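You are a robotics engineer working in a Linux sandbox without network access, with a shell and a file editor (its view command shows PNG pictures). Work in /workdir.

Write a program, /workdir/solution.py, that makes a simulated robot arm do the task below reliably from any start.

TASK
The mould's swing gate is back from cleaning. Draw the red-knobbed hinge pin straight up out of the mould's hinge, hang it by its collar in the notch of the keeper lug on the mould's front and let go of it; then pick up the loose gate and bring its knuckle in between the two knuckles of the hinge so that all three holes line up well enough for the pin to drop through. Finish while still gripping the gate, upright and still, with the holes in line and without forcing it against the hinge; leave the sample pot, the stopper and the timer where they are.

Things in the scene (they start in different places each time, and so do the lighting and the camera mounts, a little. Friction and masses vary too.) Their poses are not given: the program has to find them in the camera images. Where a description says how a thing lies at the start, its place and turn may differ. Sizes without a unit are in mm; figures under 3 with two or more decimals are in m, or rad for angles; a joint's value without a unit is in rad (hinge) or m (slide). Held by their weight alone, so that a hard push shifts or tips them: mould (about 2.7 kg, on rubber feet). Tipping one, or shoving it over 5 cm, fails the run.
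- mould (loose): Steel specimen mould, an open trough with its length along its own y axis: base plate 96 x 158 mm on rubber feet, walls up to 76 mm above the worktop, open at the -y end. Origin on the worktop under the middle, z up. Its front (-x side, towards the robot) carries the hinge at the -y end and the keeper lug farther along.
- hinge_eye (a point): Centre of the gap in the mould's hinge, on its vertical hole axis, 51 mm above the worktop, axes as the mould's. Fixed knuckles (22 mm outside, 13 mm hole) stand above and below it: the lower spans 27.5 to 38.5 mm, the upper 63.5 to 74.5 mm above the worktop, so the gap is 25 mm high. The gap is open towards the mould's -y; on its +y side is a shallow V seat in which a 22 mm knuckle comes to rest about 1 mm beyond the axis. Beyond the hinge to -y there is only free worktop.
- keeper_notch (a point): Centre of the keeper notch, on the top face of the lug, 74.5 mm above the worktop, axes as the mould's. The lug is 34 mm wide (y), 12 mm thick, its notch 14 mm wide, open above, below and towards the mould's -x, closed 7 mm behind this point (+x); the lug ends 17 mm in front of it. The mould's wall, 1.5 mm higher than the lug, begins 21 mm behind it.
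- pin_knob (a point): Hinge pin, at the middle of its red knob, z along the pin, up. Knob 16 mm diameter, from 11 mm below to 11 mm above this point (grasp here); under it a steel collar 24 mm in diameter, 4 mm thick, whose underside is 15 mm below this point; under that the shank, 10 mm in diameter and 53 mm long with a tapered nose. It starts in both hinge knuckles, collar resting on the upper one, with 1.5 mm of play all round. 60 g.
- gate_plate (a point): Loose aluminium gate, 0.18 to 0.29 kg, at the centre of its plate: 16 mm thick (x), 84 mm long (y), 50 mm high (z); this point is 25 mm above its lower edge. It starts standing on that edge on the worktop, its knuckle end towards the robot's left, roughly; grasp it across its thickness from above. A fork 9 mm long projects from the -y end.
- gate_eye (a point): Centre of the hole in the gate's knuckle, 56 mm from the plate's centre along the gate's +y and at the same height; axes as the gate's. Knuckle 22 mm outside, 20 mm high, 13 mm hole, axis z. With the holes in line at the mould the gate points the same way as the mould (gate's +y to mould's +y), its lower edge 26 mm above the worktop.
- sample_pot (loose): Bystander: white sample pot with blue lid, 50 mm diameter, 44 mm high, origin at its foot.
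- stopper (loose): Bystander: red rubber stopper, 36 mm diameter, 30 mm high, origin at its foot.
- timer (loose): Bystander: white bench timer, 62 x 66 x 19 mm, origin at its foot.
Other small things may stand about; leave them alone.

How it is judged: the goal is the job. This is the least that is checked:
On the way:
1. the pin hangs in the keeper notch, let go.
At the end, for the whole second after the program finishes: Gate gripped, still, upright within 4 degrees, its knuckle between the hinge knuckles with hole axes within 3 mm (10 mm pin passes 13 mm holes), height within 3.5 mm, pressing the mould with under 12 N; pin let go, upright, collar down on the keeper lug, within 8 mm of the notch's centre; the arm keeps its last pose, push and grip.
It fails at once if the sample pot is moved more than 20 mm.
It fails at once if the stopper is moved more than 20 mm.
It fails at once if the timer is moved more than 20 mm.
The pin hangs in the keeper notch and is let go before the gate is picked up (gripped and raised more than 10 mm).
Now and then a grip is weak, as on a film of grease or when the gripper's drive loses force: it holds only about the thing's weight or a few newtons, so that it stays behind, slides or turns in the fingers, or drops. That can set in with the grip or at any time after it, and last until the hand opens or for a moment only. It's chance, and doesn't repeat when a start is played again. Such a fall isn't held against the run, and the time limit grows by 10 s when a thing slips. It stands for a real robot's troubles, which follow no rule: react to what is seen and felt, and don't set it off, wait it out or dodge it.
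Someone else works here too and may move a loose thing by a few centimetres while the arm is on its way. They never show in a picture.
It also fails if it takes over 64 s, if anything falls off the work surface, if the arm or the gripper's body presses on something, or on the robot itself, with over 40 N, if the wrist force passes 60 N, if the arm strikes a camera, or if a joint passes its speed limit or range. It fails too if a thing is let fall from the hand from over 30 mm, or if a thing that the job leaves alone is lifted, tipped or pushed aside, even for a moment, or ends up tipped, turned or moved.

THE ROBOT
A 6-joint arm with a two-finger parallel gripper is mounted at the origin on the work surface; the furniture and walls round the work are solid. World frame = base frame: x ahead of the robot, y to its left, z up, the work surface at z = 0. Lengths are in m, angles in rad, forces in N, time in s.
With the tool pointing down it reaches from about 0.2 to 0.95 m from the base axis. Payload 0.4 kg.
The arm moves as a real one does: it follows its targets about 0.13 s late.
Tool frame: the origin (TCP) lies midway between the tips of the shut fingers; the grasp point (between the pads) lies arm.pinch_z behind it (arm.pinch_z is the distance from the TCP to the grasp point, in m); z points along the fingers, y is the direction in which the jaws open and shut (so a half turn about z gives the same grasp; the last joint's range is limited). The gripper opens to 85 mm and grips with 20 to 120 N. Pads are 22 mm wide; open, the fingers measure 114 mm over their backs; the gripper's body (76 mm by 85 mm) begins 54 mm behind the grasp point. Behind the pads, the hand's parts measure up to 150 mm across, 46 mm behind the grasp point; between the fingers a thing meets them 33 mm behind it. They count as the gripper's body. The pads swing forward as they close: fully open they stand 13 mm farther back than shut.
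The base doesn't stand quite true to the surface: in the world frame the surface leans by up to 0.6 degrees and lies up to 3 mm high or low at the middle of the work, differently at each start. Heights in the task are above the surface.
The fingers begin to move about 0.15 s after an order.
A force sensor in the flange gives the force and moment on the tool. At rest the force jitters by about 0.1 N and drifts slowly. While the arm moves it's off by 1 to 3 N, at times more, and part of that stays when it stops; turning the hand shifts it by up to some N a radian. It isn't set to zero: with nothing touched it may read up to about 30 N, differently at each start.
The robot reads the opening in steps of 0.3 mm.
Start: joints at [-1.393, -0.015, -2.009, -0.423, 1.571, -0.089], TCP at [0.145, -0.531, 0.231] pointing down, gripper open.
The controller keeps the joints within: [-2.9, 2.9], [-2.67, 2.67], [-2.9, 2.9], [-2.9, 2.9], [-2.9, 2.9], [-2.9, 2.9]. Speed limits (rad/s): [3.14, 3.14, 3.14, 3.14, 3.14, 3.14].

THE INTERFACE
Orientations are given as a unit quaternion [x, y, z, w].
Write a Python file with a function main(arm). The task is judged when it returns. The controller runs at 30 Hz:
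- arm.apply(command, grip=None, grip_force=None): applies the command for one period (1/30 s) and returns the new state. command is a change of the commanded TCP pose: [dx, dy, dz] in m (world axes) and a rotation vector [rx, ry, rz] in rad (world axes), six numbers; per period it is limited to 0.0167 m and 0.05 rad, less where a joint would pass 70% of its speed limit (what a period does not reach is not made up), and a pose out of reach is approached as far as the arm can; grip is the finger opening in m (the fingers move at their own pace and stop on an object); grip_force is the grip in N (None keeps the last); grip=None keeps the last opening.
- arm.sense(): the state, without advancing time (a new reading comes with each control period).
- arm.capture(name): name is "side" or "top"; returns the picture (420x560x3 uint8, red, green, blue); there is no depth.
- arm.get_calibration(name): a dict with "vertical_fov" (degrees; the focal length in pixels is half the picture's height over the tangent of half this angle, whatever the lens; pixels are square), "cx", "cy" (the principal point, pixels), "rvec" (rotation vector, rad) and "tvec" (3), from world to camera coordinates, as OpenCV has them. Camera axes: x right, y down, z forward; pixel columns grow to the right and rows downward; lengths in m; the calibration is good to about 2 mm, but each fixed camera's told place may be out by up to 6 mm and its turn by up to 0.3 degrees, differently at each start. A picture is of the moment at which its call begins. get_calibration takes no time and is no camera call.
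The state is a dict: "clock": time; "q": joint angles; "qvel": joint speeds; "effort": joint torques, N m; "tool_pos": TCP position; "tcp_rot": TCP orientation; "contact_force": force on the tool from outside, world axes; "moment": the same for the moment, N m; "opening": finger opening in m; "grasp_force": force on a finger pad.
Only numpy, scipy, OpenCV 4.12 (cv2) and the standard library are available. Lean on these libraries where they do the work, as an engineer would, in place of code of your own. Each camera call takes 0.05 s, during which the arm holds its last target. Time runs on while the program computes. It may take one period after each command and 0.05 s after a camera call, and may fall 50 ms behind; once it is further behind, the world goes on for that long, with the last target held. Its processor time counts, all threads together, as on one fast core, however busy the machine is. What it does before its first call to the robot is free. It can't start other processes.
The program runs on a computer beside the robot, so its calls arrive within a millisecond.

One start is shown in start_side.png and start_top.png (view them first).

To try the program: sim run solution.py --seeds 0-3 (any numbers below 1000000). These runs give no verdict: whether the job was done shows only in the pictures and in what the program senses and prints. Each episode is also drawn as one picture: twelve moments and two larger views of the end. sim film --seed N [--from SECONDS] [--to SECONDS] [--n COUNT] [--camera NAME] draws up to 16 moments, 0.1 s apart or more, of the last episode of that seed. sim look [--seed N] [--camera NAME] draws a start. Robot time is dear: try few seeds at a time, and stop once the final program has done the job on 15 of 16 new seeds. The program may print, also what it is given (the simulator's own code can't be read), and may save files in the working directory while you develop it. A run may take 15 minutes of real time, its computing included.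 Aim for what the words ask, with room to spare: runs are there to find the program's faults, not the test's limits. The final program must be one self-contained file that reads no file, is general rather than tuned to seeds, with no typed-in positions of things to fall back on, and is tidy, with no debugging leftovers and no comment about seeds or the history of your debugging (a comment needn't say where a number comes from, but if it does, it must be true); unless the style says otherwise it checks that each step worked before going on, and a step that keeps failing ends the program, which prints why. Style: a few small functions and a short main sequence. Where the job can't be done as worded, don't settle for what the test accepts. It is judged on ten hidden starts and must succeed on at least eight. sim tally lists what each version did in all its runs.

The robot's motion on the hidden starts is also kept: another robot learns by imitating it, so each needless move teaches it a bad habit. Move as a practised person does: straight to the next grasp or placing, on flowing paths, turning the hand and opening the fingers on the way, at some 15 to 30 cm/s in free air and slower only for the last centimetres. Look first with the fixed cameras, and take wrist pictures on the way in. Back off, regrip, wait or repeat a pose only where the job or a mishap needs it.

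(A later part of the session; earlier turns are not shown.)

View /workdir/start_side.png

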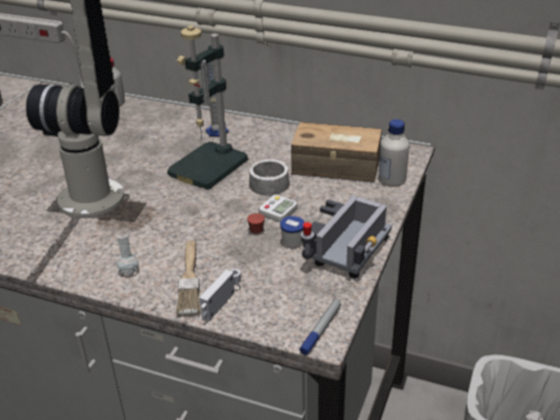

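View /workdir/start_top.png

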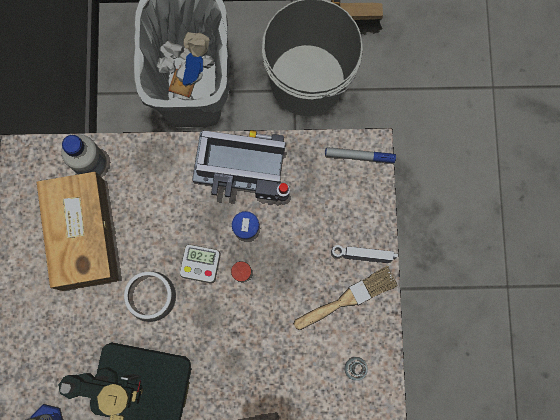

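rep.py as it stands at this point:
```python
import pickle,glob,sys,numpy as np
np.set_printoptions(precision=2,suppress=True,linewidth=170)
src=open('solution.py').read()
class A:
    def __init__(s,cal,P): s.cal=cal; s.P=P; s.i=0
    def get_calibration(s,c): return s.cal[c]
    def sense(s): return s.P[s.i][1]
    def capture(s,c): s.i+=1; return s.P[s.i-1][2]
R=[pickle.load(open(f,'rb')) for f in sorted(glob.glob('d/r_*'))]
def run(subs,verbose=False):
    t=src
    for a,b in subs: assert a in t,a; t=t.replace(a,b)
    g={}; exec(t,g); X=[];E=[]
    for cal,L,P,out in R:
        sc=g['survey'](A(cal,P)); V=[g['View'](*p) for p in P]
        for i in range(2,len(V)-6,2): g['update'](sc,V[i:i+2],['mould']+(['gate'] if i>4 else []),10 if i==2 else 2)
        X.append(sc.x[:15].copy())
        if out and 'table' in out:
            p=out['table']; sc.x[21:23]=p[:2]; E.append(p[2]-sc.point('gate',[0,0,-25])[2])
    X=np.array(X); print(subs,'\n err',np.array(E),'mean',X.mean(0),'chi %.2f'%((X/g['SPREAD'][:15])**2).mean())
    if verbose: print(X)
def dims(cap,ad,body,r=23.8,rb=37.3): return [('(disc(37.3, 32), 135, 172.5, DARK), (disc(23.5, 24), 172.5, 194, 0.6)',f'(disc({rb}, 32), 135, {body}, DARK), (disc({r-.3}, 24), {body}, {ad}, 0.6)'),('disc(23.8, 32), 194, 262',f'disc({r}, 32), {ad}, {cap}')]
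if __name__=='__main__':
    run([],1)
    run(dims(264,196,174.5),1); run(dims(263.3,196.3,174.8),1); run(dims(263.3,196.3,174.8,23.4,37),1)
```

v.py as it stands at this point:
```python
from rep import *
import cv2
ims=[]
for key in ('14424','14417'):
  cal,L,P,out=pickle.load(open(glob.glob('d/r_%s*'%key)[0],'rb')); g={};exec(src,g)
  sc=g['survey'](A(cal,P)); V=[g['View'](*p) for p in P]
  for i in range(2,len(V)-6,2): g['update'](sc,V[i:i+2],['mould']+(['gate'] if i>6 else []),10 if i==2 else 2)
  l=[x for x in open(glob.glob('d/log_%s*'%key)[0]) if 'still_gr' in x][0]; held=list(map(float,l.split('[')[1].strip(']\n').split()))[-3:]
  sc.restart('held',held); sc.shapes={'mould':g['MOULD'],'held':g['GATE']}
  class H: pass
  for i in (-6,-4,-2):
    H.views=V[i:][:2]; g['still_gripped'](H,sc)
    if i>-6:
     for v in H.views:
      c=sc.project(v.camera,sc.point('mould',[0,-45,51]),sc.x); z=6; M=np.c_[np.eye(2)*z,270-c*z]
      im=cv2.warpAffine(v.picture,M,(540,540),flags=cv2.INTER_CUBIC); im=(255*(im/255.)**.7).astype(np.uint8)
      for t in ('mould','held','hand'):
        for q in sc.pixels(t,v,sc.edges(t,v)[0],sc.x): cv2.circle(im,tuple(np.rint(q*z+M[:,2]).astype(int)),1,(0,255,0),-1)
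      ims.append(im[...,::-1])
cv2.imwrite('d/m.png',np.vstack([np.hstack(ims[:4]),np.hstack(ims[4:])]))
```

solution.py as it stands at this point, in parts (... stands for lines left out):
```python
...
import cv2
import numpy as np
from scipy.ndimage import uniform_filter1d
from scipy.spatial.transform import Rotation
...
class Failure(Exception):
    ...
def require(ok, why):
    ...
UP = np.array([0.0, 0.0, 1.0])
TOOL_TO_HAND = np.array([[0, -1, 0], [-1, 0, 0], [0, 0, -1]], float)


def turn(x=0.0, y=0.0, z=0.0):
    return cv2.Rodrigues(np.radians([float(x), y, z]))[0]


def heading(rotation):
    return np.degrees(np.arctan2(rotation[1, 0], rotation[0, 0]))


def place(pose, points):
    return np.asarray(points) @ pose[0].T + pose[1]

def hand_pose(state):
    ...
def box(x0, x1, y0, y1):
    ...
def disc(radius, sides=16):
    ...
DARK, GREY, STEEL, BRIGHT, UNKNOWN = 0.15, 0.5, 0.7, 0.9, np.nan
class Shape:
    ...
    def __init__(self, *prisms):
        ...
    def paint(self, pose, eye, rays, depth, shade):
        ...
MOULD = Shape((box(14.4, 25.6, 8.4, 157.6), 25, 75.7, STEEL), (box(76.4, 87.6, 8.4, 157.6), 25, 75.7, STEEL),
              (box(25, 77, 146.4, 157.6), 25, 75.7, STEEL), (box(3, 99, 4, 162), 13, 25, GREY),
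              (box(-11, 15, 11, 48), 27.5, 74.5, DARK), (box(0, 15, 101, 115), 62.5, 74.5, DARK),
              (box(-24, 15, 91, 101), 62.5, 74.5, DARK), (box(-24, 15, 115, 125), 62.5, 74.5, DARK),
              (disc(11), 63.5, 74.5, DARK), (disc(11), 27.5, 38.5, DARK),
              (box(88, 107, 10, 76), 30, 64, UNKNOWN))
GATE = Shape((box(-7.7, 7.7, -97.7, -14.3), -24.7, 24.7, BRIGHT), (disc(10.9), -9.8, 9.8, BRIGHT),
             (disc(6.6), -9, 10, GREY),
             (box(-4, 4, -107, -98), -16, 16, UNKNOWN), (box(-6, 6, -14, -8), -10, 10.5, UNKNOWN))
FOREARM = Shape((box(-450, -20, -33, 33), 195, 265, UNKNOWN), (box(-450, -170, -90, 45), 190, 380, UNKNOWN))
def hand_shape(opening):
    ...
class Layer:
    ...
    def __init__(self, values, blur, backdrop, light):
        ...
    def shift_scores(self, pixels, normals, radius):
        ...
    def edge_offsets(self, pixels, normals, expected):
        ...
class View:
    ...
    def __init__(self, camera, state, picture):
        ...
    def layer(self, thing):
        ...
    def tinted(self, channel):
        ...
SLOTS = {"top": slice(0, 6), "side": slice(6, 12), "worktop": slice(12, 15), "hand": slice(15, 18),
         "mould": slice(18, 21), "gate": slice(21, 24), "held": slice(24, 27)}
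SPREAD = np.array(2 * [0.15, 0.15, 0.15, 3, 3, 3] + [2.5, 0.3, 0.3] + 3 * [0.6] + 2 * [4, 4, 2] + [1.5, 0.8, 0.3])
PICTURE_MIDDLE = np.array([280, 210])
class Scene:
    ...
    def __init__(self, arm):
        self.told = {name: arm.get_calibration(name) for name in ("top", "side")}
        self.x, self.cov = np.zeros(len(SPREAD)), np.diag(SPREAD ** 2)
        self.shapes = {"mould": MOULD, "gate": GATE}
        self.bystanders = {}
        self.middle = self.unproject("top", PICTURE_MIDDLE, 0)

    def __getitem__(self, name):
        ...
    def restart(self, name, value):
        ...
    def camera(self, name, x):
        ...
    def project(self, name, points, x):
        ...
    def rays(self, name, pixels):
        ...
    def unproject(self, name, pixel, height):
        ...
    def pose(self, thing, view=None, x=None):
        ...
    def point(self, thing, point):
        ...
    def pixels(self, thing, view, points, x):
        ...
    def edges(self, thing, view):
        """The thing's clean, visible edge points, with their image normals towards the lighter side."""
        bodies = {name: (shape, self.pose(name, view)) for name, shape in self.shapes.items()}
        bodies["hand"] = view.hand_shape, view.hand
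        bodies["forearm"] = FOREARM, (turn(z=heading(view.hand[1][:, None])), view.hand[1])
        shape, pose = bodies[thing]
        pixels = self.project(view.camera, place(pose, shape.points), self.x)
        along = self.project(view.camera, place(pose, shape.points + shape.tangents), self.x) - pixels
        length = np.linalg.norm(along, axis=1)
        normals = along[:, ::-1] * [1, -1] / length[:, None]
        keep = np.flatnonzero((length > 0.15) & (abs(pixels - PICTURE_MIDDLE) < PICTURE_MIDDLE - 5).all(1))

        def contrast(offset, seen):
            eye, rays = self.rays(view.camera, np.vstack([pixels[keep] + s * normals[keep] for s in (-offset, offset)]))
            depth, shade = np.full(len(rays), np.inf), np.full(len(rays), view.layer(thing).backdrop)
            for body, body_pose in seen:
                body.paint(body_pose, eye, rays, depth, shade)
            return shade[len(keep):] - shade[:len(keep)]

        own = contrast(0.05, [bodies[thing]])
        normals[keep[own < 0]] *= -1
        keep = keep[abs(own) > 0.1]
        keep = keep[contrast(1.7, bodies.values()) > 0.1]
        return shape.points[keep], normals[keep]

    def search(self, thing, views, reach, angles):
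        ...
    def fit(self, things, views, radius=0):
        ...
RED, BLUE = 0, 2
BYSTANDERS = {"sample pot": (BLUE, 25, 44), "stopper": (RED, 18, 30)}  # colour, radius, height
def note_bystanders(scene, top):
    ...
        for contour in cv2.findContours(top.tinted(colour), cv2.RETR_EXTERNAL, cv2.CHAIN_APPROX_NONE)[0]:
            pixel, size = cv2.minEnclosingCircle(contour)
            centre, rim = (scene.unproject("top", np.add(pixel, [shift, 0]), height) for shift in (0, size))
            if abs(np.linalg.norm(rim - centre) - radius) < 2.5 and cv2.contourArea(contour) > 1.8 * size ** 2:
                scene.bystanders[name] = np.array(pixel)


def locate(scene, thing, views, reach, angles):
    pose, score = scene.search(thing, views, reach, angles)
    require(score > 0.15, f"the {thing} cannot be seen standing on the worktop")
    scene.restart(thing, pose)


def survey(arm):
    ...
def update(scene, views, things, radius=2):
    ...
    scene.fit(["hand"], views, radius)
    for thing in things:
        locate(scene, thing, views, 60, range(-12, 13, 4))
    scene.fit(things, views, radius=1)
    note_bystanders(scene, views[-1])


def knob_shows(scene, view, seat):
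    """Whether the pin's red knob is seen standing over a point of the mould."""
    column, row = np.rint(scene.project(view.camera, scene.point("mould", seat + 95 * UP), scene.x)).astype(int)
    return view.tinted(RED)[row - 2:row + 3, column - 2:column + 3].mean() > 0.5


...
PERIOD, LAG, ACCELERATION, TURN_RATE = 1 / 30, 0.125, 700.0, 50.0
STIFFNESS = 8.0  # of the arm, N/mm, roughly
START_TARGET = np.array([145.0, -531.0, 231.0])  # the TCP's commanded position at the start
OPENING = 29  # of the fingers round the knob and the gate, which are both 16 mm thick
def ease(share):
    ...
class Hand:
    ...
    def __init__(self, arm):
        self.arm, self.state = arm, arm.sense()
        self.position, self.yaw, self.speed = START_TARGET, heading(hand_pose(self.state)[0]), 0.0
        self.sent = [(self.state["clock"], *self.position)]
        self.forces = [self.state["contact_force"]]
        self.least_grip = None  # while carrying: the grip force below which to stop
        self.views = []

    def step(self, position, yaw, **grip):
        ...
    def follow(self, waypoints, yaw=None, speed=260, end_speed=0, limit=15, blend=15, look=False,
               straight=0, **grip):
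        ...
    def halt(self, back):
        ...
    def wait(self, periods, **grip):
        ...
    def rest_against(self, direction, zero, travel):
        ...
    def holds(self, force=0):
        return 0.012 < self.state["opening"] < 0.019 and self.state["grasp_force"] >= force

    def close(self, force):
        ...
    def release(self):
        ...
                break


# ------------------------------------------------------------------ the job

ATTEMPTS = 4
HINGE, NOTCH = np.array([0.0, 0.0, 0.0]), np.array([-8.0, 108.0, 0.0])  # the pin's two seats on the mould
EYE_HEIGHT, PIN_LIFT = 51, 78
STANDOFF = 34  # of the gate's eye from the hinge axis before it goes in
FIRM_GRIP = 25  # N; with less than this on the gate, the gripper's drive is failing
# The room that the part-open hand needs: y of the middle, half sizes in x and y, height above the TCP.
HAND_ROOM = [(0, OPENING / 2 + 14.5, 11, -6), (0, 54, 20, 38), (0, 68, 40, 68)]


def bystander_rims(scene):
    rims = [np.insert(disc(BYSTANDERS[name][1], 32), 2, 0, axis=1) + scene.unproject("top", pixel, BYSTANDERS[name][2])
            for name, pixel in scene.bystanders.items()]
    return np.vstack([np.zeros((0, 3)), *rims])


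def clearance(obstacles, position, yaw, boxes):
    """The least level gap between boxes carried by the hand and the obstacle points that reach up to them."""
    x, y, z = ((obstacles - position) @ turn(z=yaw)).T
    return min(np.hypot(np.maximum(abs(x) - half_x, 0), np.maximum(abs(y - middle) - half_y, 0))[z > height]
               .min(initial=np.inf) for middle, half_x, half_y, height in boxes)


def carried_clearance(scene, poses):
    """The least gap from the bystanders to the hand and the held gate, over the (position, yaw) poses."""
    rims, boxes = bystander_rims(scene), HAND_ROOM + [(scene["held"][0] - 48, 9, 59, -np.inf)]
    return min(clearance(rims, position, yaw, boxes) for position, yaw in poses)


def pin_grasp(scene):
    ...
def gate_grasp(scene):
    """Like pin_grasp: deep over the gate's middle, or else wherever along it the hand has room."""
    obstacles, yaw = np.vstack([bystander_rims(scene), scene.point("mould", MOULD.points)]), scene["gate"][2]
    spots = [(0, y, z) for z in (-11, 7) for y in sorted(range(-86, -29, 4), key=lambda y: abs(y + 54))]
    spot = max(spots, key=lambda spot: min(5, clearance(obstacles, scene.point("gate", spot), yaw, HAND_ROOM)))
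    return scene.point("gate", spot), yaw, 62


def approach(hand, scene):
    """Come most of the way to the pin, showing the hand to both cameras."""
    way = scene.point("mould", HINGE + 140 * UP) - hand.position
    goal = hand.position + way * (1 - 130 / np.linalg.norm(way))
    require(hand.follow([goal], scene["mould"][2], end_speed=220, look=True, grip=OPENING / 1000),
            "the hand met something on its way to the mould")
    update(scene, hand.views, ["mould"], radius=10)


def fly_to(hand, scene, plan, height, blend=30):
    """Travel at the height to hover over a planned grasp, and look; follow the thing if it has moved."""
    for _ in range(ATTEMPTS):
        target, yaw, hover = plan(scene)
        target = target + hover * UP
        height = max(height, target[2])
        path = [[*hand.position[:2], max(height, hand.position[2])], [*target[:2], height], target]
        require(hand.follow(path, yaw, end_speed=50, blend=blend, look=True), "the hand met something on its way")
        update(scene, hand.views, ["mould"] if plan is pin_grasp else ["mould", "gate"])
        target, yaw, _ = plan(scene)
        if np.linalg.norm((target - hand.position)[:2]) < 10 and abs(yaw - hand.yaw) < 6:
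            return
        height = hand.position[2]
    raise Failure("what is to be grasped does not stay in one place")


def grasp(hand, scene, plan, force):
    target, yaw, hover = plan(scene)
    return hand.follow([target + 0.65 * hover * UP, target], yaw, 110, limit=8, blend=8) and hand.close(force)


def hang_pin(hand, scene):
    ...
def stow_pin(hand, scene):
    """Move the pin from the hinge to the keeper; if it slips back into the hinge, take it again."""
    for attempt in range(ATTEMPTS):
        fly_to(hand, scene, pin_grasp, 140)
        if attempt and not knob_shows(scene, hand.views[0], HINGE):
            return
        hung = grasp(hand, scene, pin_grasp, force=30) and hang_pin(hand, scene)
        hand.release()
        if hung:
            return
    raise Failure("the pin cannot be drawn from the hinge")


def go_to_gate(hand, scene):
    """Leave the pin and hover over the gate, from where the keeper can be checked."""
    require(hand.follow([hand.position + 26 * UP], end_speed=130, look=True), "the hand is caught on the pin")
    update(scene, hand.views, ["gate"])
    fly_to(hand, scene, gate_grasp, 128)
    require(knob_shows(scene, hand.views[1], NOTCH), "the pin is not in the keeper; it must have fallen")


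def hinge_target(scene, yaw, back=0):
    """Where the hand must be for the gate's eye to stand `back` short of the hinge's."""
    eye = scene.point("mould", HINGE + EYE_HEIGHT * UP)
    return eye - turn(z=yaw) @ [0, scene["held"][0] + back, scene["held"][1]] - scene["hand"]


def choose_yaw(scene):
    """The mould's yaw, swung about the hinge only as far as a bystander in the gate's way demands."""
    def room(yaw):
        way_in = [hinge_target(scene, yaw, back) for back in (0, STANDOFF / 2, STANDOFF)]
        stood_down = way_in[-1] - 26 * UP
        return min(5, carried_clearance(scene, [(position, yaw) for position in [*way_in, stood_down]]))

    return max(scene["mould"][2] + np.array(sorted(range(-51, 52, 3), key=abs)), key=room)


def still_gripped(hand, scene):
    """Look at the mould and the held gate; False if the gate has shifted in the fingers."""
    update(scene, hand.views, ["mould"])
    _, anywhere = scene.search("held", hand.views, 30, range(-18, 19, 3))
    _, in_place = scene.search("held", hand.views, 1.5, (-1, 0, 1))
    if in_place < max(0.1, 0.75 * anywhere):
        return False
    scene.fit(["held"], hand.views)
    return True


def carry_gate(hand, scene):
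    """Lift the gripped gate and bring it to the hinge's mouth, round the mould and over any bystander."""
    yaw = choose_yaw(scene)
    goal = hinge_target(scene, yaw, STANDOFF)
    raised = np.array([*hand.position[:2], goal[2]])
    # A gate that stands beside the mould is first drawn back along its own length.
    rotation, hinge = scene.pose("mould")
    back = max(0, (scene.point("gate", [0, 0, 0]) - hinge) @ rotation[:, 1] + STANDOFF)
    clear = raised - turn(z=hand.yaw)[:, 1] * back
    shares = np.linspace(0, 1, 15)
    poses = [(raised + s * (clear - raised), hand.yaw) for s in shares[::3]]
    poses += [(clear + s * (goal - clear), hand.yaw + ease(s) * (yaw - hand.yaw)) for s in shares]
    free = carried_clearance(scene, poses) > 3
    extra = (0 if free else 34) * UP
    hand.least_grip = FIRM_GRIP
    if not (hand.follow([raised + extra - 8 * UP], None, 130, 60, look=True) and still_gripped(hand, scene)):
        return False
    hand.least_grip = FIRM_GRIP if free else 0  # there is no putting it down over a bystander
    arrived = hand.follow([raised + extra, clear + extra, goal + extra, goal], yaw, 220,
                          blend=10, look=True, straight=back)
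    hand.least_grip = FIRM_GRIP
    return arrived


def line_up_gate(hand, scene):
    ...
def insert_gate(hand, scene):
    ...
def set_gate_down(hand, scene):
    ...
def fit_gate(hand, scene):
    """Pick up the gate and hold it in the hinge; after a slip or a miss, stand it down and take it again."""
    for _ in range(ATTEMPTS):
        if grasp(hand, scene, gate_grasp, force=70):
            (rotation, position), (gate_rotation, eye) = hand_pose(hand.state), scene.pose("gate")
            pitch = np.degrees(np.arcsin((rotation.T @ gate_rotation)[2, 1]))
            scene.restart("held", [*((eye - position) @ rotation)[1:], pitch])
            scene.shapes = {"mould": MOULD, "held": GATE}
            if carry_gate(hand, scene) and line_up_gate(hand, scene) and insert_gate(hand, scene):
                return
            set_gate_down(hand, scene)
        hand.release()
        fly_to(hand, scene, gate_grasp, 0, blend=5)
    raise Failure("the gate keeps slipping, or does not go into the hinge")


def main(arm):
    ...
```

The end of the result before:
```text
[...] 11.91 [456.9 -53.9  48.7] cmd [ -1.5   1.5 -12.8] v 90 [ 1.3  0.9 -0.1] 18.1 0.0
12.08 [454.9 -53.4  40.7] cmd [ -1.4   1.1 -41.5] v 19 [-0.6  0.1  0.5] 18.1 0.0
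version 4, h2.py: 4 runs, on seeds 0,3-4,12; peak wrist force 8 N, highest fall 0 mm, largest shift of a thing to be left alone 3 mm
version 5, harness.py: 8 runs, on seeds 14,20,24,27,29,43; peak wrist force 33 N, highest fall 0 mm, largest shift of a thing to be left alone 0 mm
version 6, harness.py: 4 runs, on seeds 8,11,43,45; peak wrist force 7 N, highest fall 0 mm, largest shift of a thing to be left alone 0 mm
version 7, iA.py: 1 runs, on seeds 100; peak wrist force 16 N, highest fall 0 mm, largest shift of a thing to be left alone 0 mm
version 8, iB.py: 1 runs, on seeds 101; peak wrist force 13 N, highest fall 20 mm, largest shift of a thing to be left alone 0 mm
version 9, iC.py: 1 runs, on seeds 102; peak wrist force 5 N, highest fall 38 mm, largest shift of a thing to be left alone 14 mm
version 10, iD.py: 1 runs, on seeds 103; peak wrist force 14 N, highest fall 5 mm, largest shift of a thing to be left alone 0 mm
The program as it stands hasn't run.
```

```bash
cd /workdir; python3 - <<'E'
s=open('solution.py').read()
def rep(a,b):
    global s
    assert a in s,a; s=s.replace(a,b)
def cut(a,b,new):
    global s
    i=s.index(a); j=s.index(b); s=s[:i]+new+s[j:]
cut("def locate","def knob_shows",'''def find_anywhere(scene, thing, top):
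    """Search the whole top picture, with the model seen as if nothing hid it."""
    view, shapes = View("top", scene.parked, top.picture), scene.shapes
    if thing == "gate":  # a wall of the mould looks like one
        outline = cv2.convexHull(np.int32(scene.pixels("mould", top, MOULD.points, scene.x)))
        cv2.fillConvexPoly(view.metal.slope, outline, 0)
    scene.shapes = {thing: shapes[thing]}
    scene.restart(thing, [*scene.middle[:2], 0])
    span, least_score = (60, 0.52) if thing == "gate" else (40, 0.3)
    for reach, angles in ((250, range(-span, span + 1, 4)), (15, range(-6, 7, 2))):
        pose, score = scene.search(thing, [view], reach, angles)
        scene.restart(thing, pose)
    scene.shapes = shapes
    require(score > least_score, f"the {thing} cannot be seen standing on the worktop")


def survey(arm):
    """Find everything before the arm moves."""
    scene = Scene(arm)
    side, top = (View(camera, arm.sense(), arm.capture(camera)) for camera in ("side", "top"))
    find_anywhere(scene, "mould", top)
    find_anywhere(scene, "gate", top)
    scene.fit(["mould", "gate"], [side, top], radius=10)
    note_bystanders(scene, top)
    return scene


def update(scene, views, things, radius=2):
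    """Correct the cameras by the hand's outline, then find the things again, wherever they have got to."""
    scene.restart("hand", 0)
    scene.fit(["hand"], views, radius)
    for thing in things:
        pose, score = scene.search(thing, views, 60, range(-12, 13, 4))
        if score > (0.36 if thing == "gate" else 0.2):
            scene.restart(thing, pose)
        else:
            find_anywhere(scene, thing, views[1])
    scene.fit(things, views, radius=1)
    note_bystanders(scene, views[1])


''')
rep('''        self.bystanders = {}
''','''        self.bystanders = {}
        self.parked = arm.sense()  # the arm starts clear of the work
''')
rep("0.012 < self.state","0.009 < self.state")
cut("# The room that the part-open","def bystander_rims",'''

def hand_room(opening):
    """Boxes round the hand: y of the middle, half sizes in x and y, and height of the underside."""
    half = opening / 2
    return [(0, half + 14.5, 11, -6), (0, half + 40, 20, 38), (0, 68, 40, 68)]


''')
rep('''def carried_clearance(scene, poses):''','''def carried_clearance(scene, poses, opening):''')
rep("HAND_ROOM + [","hand_room(opening) + [")
rep('''    spot = max(spots, key=lambda spot: min(5, clearance(obstacles, scene.point("gate", spot), yaw, HAND_ROOM)))
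    return scene.point("gate", spot), yaw, 62''','''    room = hand_room(OPENING)
    return max(scene.point("gate", spots), key=lambda spot: min(5, clearance(obstacles, spot, yaw, room))), yaw, 68''')
rep("carried_clearance(scene, poses) > 3","carried_clearance(scene, poses, OPENING) > 3")
cut("def choose_yaw","def still_gripped",'''def choose_yaw(scene):
    """The mould's yaw, swung about the hinge only as far as a bystander in the gate's way demands."""
    def room(yaw):
        """The gap on the way in; then, less needed, the gap for standing the gate down and letting go."""
        way_in = [(hinge_target(scene, yaw, back), yaw) for back in (0, STANDOFF / 2, STANDOFF)]
        return (min(6, carried_clearance(scene, way_in, 16)),
                min(3, carried_clearance(scene, [(way_in[-1][0] - 26 * UP, yaw)], OPENING)))

    yaws = scene["mould"][2] + np.array(sorted(range(-63, 64, 3), key=abs))
    yaw = max(yaws[yaws > bearing(scene["mould"]) - 74], key=room)  # as far as the last joint turns
    require(room(yaw)[0] > 2, "the gate cannot reach the hinge without touching a bystander")
    return yaw


''')
rep('''def heading(rotation):
    return np.degrees(np.arctan2(rotation[1, 0], rotation[0, 0]))''','''def bearing(vector):
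    return np.degrees(np.arctan2(vector[1], vector[0]))''')
rep("heading(view.hand[1][:, None])","bearing(view.hand[1])")
rep("heading(hand_pose(self.state)[0])","bearing(hand_pose(self.state)[0][:, 0])")
cut("def fly_to","def grasp(",'''def fly_to(hand, scene, plan):
    """Go to hover over a planned grasp, looking on the way down; follow the thing if it has moved."""
    for _ in range(ATTEMPTS):
        target, yaw, hover = plan(scene)
        target = target + hover * UP
        far = np.linalg.norm((target - hand.position)[:2]) > 45
        height = max(target[2] + 18, TRAVEL_HEIGHT) if far else target[2]
        path = [[*hand.position[:2], max(height, hand.position[2])], [*target[:2], height], target]
        require(hand.follow(path, yaw, end_speed=50, blend=30 if far else 5, look=True),
                "the hand met something on its way")
        update(scene, hand.views, ["mould"] if plan is pin_grasp else ["mould", "gate"])
        target, yaw, _ = plan(scene)
        if np.linalg.norm((target - hand.position)[:2]) < 10 and abs(yaw - hand.yaw) < 6:
            return
    raise Failure("what is to be grasped does not stay in one place")


''')
rep("pin_grasp, 140)","pin_grasp)"); rep("gate_grasp, 128)","gate_grasp)"); rep("gate_grasp, 0, blend=5)","gate_grasp)")
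rep("EYE_HEIGHT, PIN_LIFT = 51, 78","EYE_HEIGHT, PIN_LIFT, TRAVEL_HEIGHT = 51, 78, 128")
rep('''    if (hand.follow''' if False else "def approach","def approach")
open('solution.py','w').write(s)
E
cat > v.py <<'E'
from rep import *
import cv2
g={};exec(src,g)
cal,L,P,out=pickle.load(open(glob.glob('d/r_14684*')[0],'rb'))
sc=g['survey'](A(cal,P)); V=[g['View'](*p) for p in P]
for i in range(2,12,2): g['update'](sc,V[i:i+2],['mould']+(['gate'] if i>6 else []),10 if i==2 else 2)
print(sc['gate']); sc.restart('gate',[455,-12,-4]); g['update'](sc,V[-8:-6],['mould','gate']); print(P[-8][1]['clock'],sc['gate'])
cal,L,P,out=pickle.load(open(glob.glob('d/r_14599*')[0],'rb')); sc=g['survey'](A(cal,P)); sc.x[24:26]=54,11; y=g['choose_yaw'](sc); print(y-sc['mould'][2],g['carried_clearance'](sc,[(g['hinge_target'](sc,y,b),y) for b in (0,17,34)],16))
im=np.full((800,1800,3),255,np.uint8)
for j,k in enumerate(('14529','14524')):
    cal,L,P,out=pickle.load(open(glob.glob('d/r_%s*'%k)[0],'rb')); t=np.array([l[0]['clock'] for l in L]); p=np.array([l[0]['tool_pos'] for l in L])*1e3; v=np.linalg.norm(np.diff(p,axis=0),axis=1)/np.diff(t)
    cv2.polylines(im,[np.int32(np.c_[t[1:]*125,390+400*j-v*1.3])],False,(200,0,0),2); cv2.polylines(im,[np.int32(np.c_[t*125,390+400*j-p[:,2]*1.3])],False,(0,150,0),1); cv2.line(im,(0,390+400*j),(1800,390+400*j),0)
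cv2.imwrite('d/m.png',im)
E
python3 v.py
```

View /workdir/d/m.png

```text
[599.55 -17.04   1.24]
13.3833 [589.77 -25.02  -3.27]
-51.0 7.521521239136523
```

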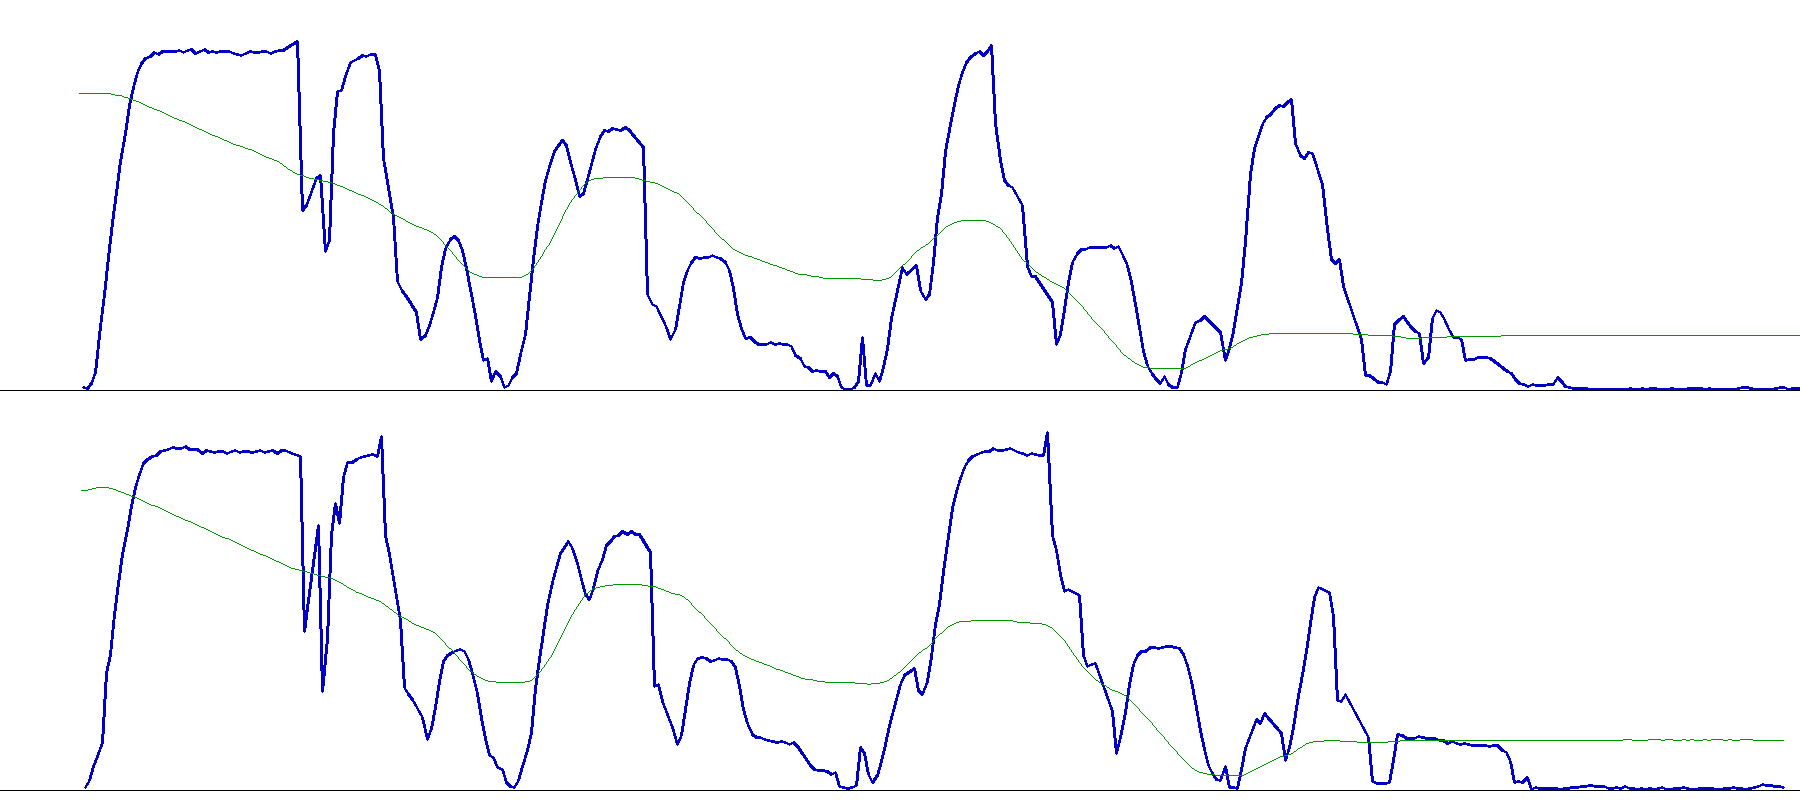

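```bash
cd /workdir; sed -n '385,760p' solution.py; awk 'length>120{print FILENAME": "FNR}' solution.py; wc -l solution.py
```

```text

def ease(share):
    return share ** 2 * (3 - 2 * share)


class Hand:
    """Moves the downward-pointing hand along smooth paths, and stops it when something is amiss."""

    def __init__(self, arm):
        self.arm, self.state = arm, arm.sense()
        self.position, self.yaw, self.speed = START_TARGET, bearing(hand_pose(self.state)[0][:, 0]), 0.0
        self.sent = [(self.state["clock"], *self.position)]
        self.forces = [self.state["contact_force"]]
        self.least_grip = None  # while carrying: the grip force below which to stop
        self.views = []

    def step(self, position, yaw, **grip):
        """One control period. On slow, free stretches the arm's following error is trimmed away."""
        move = position - self.position
        if self.speed < 70 and np.linalg.norm(self.forces[-1] - np.median(self.forces[-20:], 0)) < 2:
            times, *path = np.transpose(self.sent[-12:])
            due = [np.interp(self.state["clock"] - LAG, times, axis) for axis in path]
            move = move + 0.05 * np.clip(due - hand_pose(self.state)[1], -1, 1)
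        self.state = self.arm.apply([*move / 1000, 0, 0, np.radians(yaw - self.yaw)], **grip)
        self.position, self.yaw = position, yaw
        self.sent.append((self.state["clock"], *position))
        self.forces.append(self.state["contact_force"])

    def follow(self, waypoints, yaw=None, speed=260, end_speed=0, limit=15, blend=15, look=False,
               straight=0, **grip):
        """Pass through the waypoints, rounding the corners and turning once `straight` mm are done.

        With `look`, both pictures are taken near the end.
        Returns False if it stopped short: for a force over the limit, or because the grip has failed.
        """
        corners = np.array([self.position, *waypoints])
        marks = np.r_[0, np.cumsum(np.linalg.norm(np.diff(corners, axis=0), axis=1) + 1e-6)]
        length, along = marks[-1], np.linspace(0, marks[-1], int(marks[-1]) + 2)
        path = np.pad([np.interp(along, marks, axis) for axis in corners.T], ((0, 0), (blend, blend)),
                      "reflect", reflect_type="odd")
        path = uniform_filter1d(path, 2 * blend + 1)[:, blend:-blend]
        first_yaw, swing = self.yaw, 0 if yaw is None else yaw - self.yaw
        speed = min(speed, TURN_RATE * (length - straight) / (abs(swing) + 1e-6))
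        self.speed = min(self.speed, speed) if swing else self.speed
        cameras, self.views = ["side", "top"] if look else [], []
        zero, done, change = np.median(self.forces[-7:], 0), 0.0, ACCELERATION * PERIOD
        while done < length or cameras:
            braking = np.sqrt(end_speed ** 2 + 1.5 * ACCELERATION * (length - done))
            self.speed = min(max(speed, self.speed - change), self.speed + change, braking)
            done = min(length, done + self.speed * PERIOD)
            self.step(np.array([np.interp(done, along, axis) for axis in path]),
                      first_yaw + swing * ease(max(0, done - straight) / (length - straight)), **grip)
            push, lead = self.forces[-1] - zero, self.position - hand_pose(self.state)[1]
            if np.linalg.norm(push) > limit:
                self.halt(push / STIFFNESS - lead)
                self.wait(7 if np.linalg.norm(push) > 7 else 0)
                return False
            if self.least_grip is not None and not self.holds(self.least_grip):
                self.halt(-0.4 * lead)
                return False
            if cameras and length - done <= 0.1 * self.speed * (len(cameras) - 1):
                camera = cameras.pop(0)
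                self.views.append(View(camera, self.arm.sense(), self.arm.capture(camera)))
        self.speed = min(self.speed, end_speed)
        return True

    def halt(self, back):
        """Stop, moving the target back towards the hand as fast as the controller allows."""
        periods = int(np.linalg.norm(back) / 12) + 1
        for _ in range(periods):
            self.step(self.position + back / periods, self.yaw)
        self.speed = 0.0

    def wait(self, periods, **grip):
        self.speed = 0.0
        for _ in range(periods):
            self.step(self.position, self.yaw, **grip)

    def rest_against(self, direction, zero, travel):
        """Creep until lightly touching, which takes up the joints' play. False if nothing is met."""
        start, touching, self.speed = self.position, 0, 0.0
        for _ in range(60):
            push = (zero - self.forces[-1]) @ direction
            touching = touching + 1 if 2 < push < 5.5 else 0
            if touching == 6 or (self.position - start) @ direction > travel:
                break
            self.step(self.position + direction * 6 * PERIOD * np.clip(1 - push / 3.5, -1, 1) ** 3, self.yaw)
        return touching == 6

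    def holds(self, force=0):
        return 0.009 < self.state["opening"] < 0.019 and self.state["grasp_force"] >= force

    def close(self, force):
        for _ in range(20):
            self.wait(1, grip=0.0, grip_force=force)
            if self.holds(0.7 * force):
                self.least_grip = 0
                return True
        return False

    def release(self):
        self.least_grip = None
        for _ in range(20):
            self.wait(1, grip=OPENING / 1000)
            if self.state["opening"] > 0.021:
                break


# ------------------------------------------------------------------ the job

ATTEMPTS = 4
HINGE, NOTCH = np.array([0.0, 0.0, 0.0]), np.array([-8.0, 108.0, 0.0])  # the pin's two seats on the mould
EYE_HEIGHT, PIN_LIFT, TRAVEL_HEIGHT = 51, 78, 128
STANDOFF = 34  # of the gate's eye from the hinge axis before it goes in
FIRM_GRIP = 25  # N; with less than this on the gate, the gripper's drive is failing


def hand_room(opening):
    """Boxes round the hand: y of the middle, half sizes in x and y, and height of the underside."""
    half = opening / 2
    return [(0, half + 14.5, 11, -6), (0, half + 40, 20, 38), (0, 68, 40, 68)]


def bystander_rims(scene):
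    rims = [np.insert(disc(BYSTANDERS[name][1], 32), 2, 0, axis=1) + scene.unproject("top", pixel, BYSTANDERS[name][2])
            for name, pixel in scene.bystanders.items()]
    return np.vstack([np.zeros((0, 3)), *rims])


def clearance(obstacles, position, yaw, boxes):
    """The least level gap between boxes carried by the hand and the obstacle points that reach up to them."""
    x, y, z = ((obstacles - position) @ turn(z=yaw)).T
    return min(np.hypot(np.maximum(abs(x) - half_x, 0), np.maximum(abs(y - middle) - half_y, 0))[z > height]
               .min(initial=np.inf) for middle, half_x, half_y, height in boxes)


def carried_clearance(scene, poses, opening):
    """The least gap from the bystanders to the hand and the held gate, over the (position, yaw) poses."""
    rims, boxes = bystander_rims(scene), hand_room(opening) + [(scene["held"][0] - 48, 9, 59, -np.inf)]
    return min(clearance(rims, position, yaw, boxes) for position, yaw in poses)


def pin_grasp(scene):
    """The TCP's position for the grasp, the hand's yaw, and the height to hover above it."""
    return scene.point("mould", HINGE + 84 * UP), scene["mould"][2], 38


def gate_grasp(scene):
    """Like pin_grasp: deep over the gate's middle, or else wherever along it the hand has room."""
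    obstacles, yaw = np.vstack([bystander_rims(scene), scene.point("mould", MOULD.points)]), scene["gate"][2]
    spots = [(0, y, z) for z in (-11, 7) for y in sorted(range(-86, -29, 4), key=lambda y: abs(y + 54))]
    room = hand_room(OPENING)
    return max(scene.point("gate", spots), key=lambda spot: min(5, clearance(obstacles, spot, yaw, room))), yaw, 68


def approach(hand, scene):
    """Come most of the way to the pin, showing the hand to both cameras."""
    way = scene.point("mould", HINGE + 140 * UP) - hand.position
    goal = hand.position + way * (1 - 130 / np.linalg.norm(way))
    require(hand.follow([goal], scene["mould"][2], end_speed=220, look=True, grip=OPENING / 1000),
            "the hand met something on its way to the mould")
    update(scene, hand.views, ["mould"], radius=10)


def fly_to(hand, scene, plan):
    """Go to hover over a planned grasp, looking on the way down; follow the thing if it has moved."""
    for _ in range(ATTEMPTS):
        target, yaw, hover = plan(scene)
        target = target + hover * UP
        far = np.linalg.norm((target - hand.position)[:2]) > 45
        height = max(target[2] + 18, TRAVEL_HEIGHT) if far else target[2]
        path = [[*hand.position[:2], max(height, hand.position[2])], [*target[:2], height], target]
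        require(hand.follow(path, yaw, end_speed=50, blend=30 if far else 5, look=True),
                "the hand met something on its way")
        update(scene, hand.views, ["mould"] if plan is pin_grasp else ["mould", "gate"])
        target, yaw, _ = plan(scene)
        if np.linalg.norm((target - hand.position)[:2]) < 10 and abs(yaw - hand.yaw) < 6:
            return
    raise Failure("what is to be grasped does not stay in one place")


def grasp(hand, scene, plan, force):
    target, yaw, hover = plan(scene)
    return hand.follow([target + 0.65 * hover * UP, target], yaw, 110, limit=8, blend=8) and hand.close(force)


def hang_pin(hand, scene):
    """Draw the gripped pin and lower it into the notch until its collar lands. False if it slips out."""
    offset = hand.position - scene.point("mould", HINGE)
    for aside in (0, 3, -3):
        spot = NOTCH + [0, aside, 0]
        above = scene.point("mould", spot) + offset + PIN_LIFT * UP
        if hand.follow([[*hand.position[:2], above[2]], above, above - 12 * UP], None, 200, 70, blend=12, look=True):
            update(scene, hand.views, ["mould"])
            seat = scene.point("mould", spot) + offset
            for rises, speed, end_speed, limit in (((61, 18), 100, 35, 7), ((3,), 35, 14, 5), ((-4,), 14, 0, 3)):
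                if not hand.follow([seat + rise * UP for rise in rises], None, speed, end_speed, limit, blend=3):
                    break
            if hand.holds() and hand.position[2] < seat[2] + 20:
                return True
        if not hand.holds():
            return False
    raise Failure("the pin is caught, or does not go into the notch")


def stow_pin(hand, scene):
    """Move the pin from the hinge to the keeper; if it slips back into the hinge, take it again."""
    for attempt in range(ATTEMPTS):
        fly_to(hand, scene, pin_grasp)
        if attempt and not knob_shows(scene, hand.views[0], HINGE):
            return
        hung = grasp(hand, scene, pin_grasp, force=30) and hang_pin(hand, scene)
        hand.release()
        if hung:
            return
    raise Failure("the pin cannot be drawn from the hinge")


def go_to_gate(hand, scene):
    """Leave the pin and hover over the gate, from where the keeper can be checked."""
    require(hand.follow([hand.position + 26 * UP], end_speed=130, look=True), "the hand is caught on the pin")
    update(scene, hand.views, ["gate"])
    fly_to(hand, scene, gate_grasp)
    require(knob_shows(scene, hand.views[1], NOTCH), "the pin is not in the keeper; it must have fallen")


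def hinge_target(scene, yaw, back=0):
    """Where the hand must be for the gate's eye to stand `back` short of the hinge's."""
    eye = scene.point("mould", HINGE + EYE_HEIGHT * UP)
    return eye - turn(z=yaw) @ [0, scene["held"][0] + back, scene["held"][1]] - scene["hand"]


def choose_yaw(scene):
    """The mould's yaw, swung about the hinge only as far as a bystander in the gate's way demands."""
    def room(yaw):
        """The gap on the way in; then, less needed, the gap for standing the gate down and letting go."""
        way_in = [(hinge_target(scene, yaw, back), yaw) for back in (0, STANDOFF / 2, STANDOFF)]
        return (min(6, carried_clearance(scene, way_in, 16)),
                min(3, carried_clearance(scene, [(way_in[-1][0] - 26 * UP, yaw)], OPENING)))

    yaws = scene["mould"][2] + np.array(sorted(range(-63, 64, 3), key=abs))
    yaw = max(yaws[yaws > bearing(scene["mould"]) - 74], key=room)  # as far as the last joint turns
    require(room(yaw)[0] > 2, "the gate cannot reach the hinge without touching a bystander")
    return yaw


def still_gripped(hand, scene):
    """Look at the mould and the held gate; False if the gate has shifted in the fingers."""
    update(scene, hand.views, ["mould"])
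    _, anywhere = scene.search("held", hand.views, 30, range(-18, 19, 3))
    _, in_place = scene.search("held", hand.views, 1.5, (-1, 0, 1))
    if in_place < max(0.1, 0.75 * anywhere):
        return False
    scene.fit(["held"], hand.views)
    return True


def carry_gate(hand, scene):
    """Lift the gripped gate and bring it to the hinge's mouth, round the mould and over any bystander."""
    yaw = choose_yaw(scene)
    goal = hinge_target(scene, yaw, STANDOFF)
    raised = np.array([*hand.position[:2], goal[2]])
    # A gate that stands beside the mould is first drawn back along its own length.
    rotation, hinge = scene.pose("mould")
    back = max(0, (scene.point("gate", [0, 0, 0]) - hinge) @ rotation[:, 1] + STANDOFF)
    clear = raised - turn(z=hand.yaw)[:, 1] * back
    shares = np.linspace(0, 1, 15)
    poses = [(raised + s * (clear - raised), hand.yaw) for s in shares[::3]]
    poses += [(clear + s * (goal - clear), hand.yaw + ease(s) * (yaw - hand.yaw)) for s in shares]
    free = carried_clearance(scene, poses, OPENING) > 3
    extra = (0 if free else 34) * UP
    hand.least_grip = FIRM_GRIP
    if not (hand.follow([raised + extra - 8 * UP], None, 130, 60, look=True) and still_gripped(hand, scene)):
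        return False
    hand.least_grip = FIRM_GRIP if free else 0  # there is no putting it down over a bystander
    arrived = hand.follow([raised + extra, clear + extra, goal + extra, goal], yaw, 220,
                          blend=10, look=True, straight=back)
    hand.least_grip = FIRM_GRIP
    return arrived


def line_up_gate(hand, scene):
    """Check the grip at the hinge's mouth, and follow the mould if it has moved."""
    for _ in range(ATTEMPTS):
        if not still_gripped(hand, scene):
            return False
        if np.linalg.norm(hinge_target(scene, hand.yaw, STANDOFF) - hand.position) < 6:
            return True
        yaw = choose_yaw(scene)
        if not hand.follow([hinge_target(scene, yaw, STANDOFF)], yaw, 120, limit=8, look=True):
            return False
    return False


def insert_gate(hand, scene):
    """Slide the knuckle in between the hinge's to rest in the V seat, and check it; if amiss, draw it back."""
    mouth, home = (hinge_target(scene, hand.yaw, back) for back in (27, 0))
    inward = turn(z=scene["mould"][2])[:, 1]
    hand.follow([mouth, home], speed=35, limit=5, blend=4)
    zero = np.median(hand.forces[-15:], 0)
    if (np.linalg.norm(home - hand.position) < 3.5 and hand.rest_against(inward, zero, travel=4.5)
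            and hand.follow([hand.position], look=True) and still_gripped(hand, scene)
            and np.linalg.norm(hinge_target(scene, hand.yaw) + inward - hand_pose(hand.state)[1]) < 2.5):
        return True
    hand.least_grip = None
    hand.follow([hinge_target(scene, hand.yaw, STANDOFF)], speed=60, limit=25)
    return False


def set_gate_down(hand, scene):
    """Stand the gate on the worktop under the hand, and note where it should now be."""
    eye = hand.position + turn(z=hand.yaw)[:, 1] * scene["held"][0]
    scene.restart("gate", [*eye[:2], hand.yaw])
    scene.shapes = {"mould": MOULD, "gate": GATE}
    hand.least_grip = None
    if hand.holds():
        hand.follow([scene.point("gate", [0, -scene["held"][0], -scene["held"][1] - 1])], speed=40, limit=6)


def fit_gate(hand, scene):
    """Pick up the gate and hold it in the hinge; after a slip or a miss, stand it down and take it again."""
    for _ in range(ATTEMPTS):
        if grasp(hand, scene, gate_grasp, force=70):
            (rotation, position), (gate_rotation, eye) = hand_pose(hand.state), scene.pose("gate")
            pitch = np.degrees(np.arcsin((rotation.T @ gate_rotation)[2, 1]))
            scene.restart("held", [*((eye - position) @ rotation)[1:], pitch])
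            scene.shapes = {"mould": MOULD, "held": GATE}
            if carry_gate(hand, scene) and line_up_gate(hand, scene) and insert_gate(hand, scene):
                return
            set_gate_down(hand, scene)
        hand.release()
        fly_to(hand, scene, gate_grasp)
    raise Failure("the gate keeps slipping, or does not go into the hinge")


def main(arm):
    try:
        scene = survey(arm)
        hand = Hand(arm)
        approach(hand, scene)
        stow_pin(hand, scene)
        go_to_gate(hand, scene)
        fit_gate(hand, scene)
        print("Done: the pin hangs in the keeper and the gate's hole is in line with the hinge's.")
    except Failure as failure:
        print(f"Stopped: {failure}.")
730 solution.py
```

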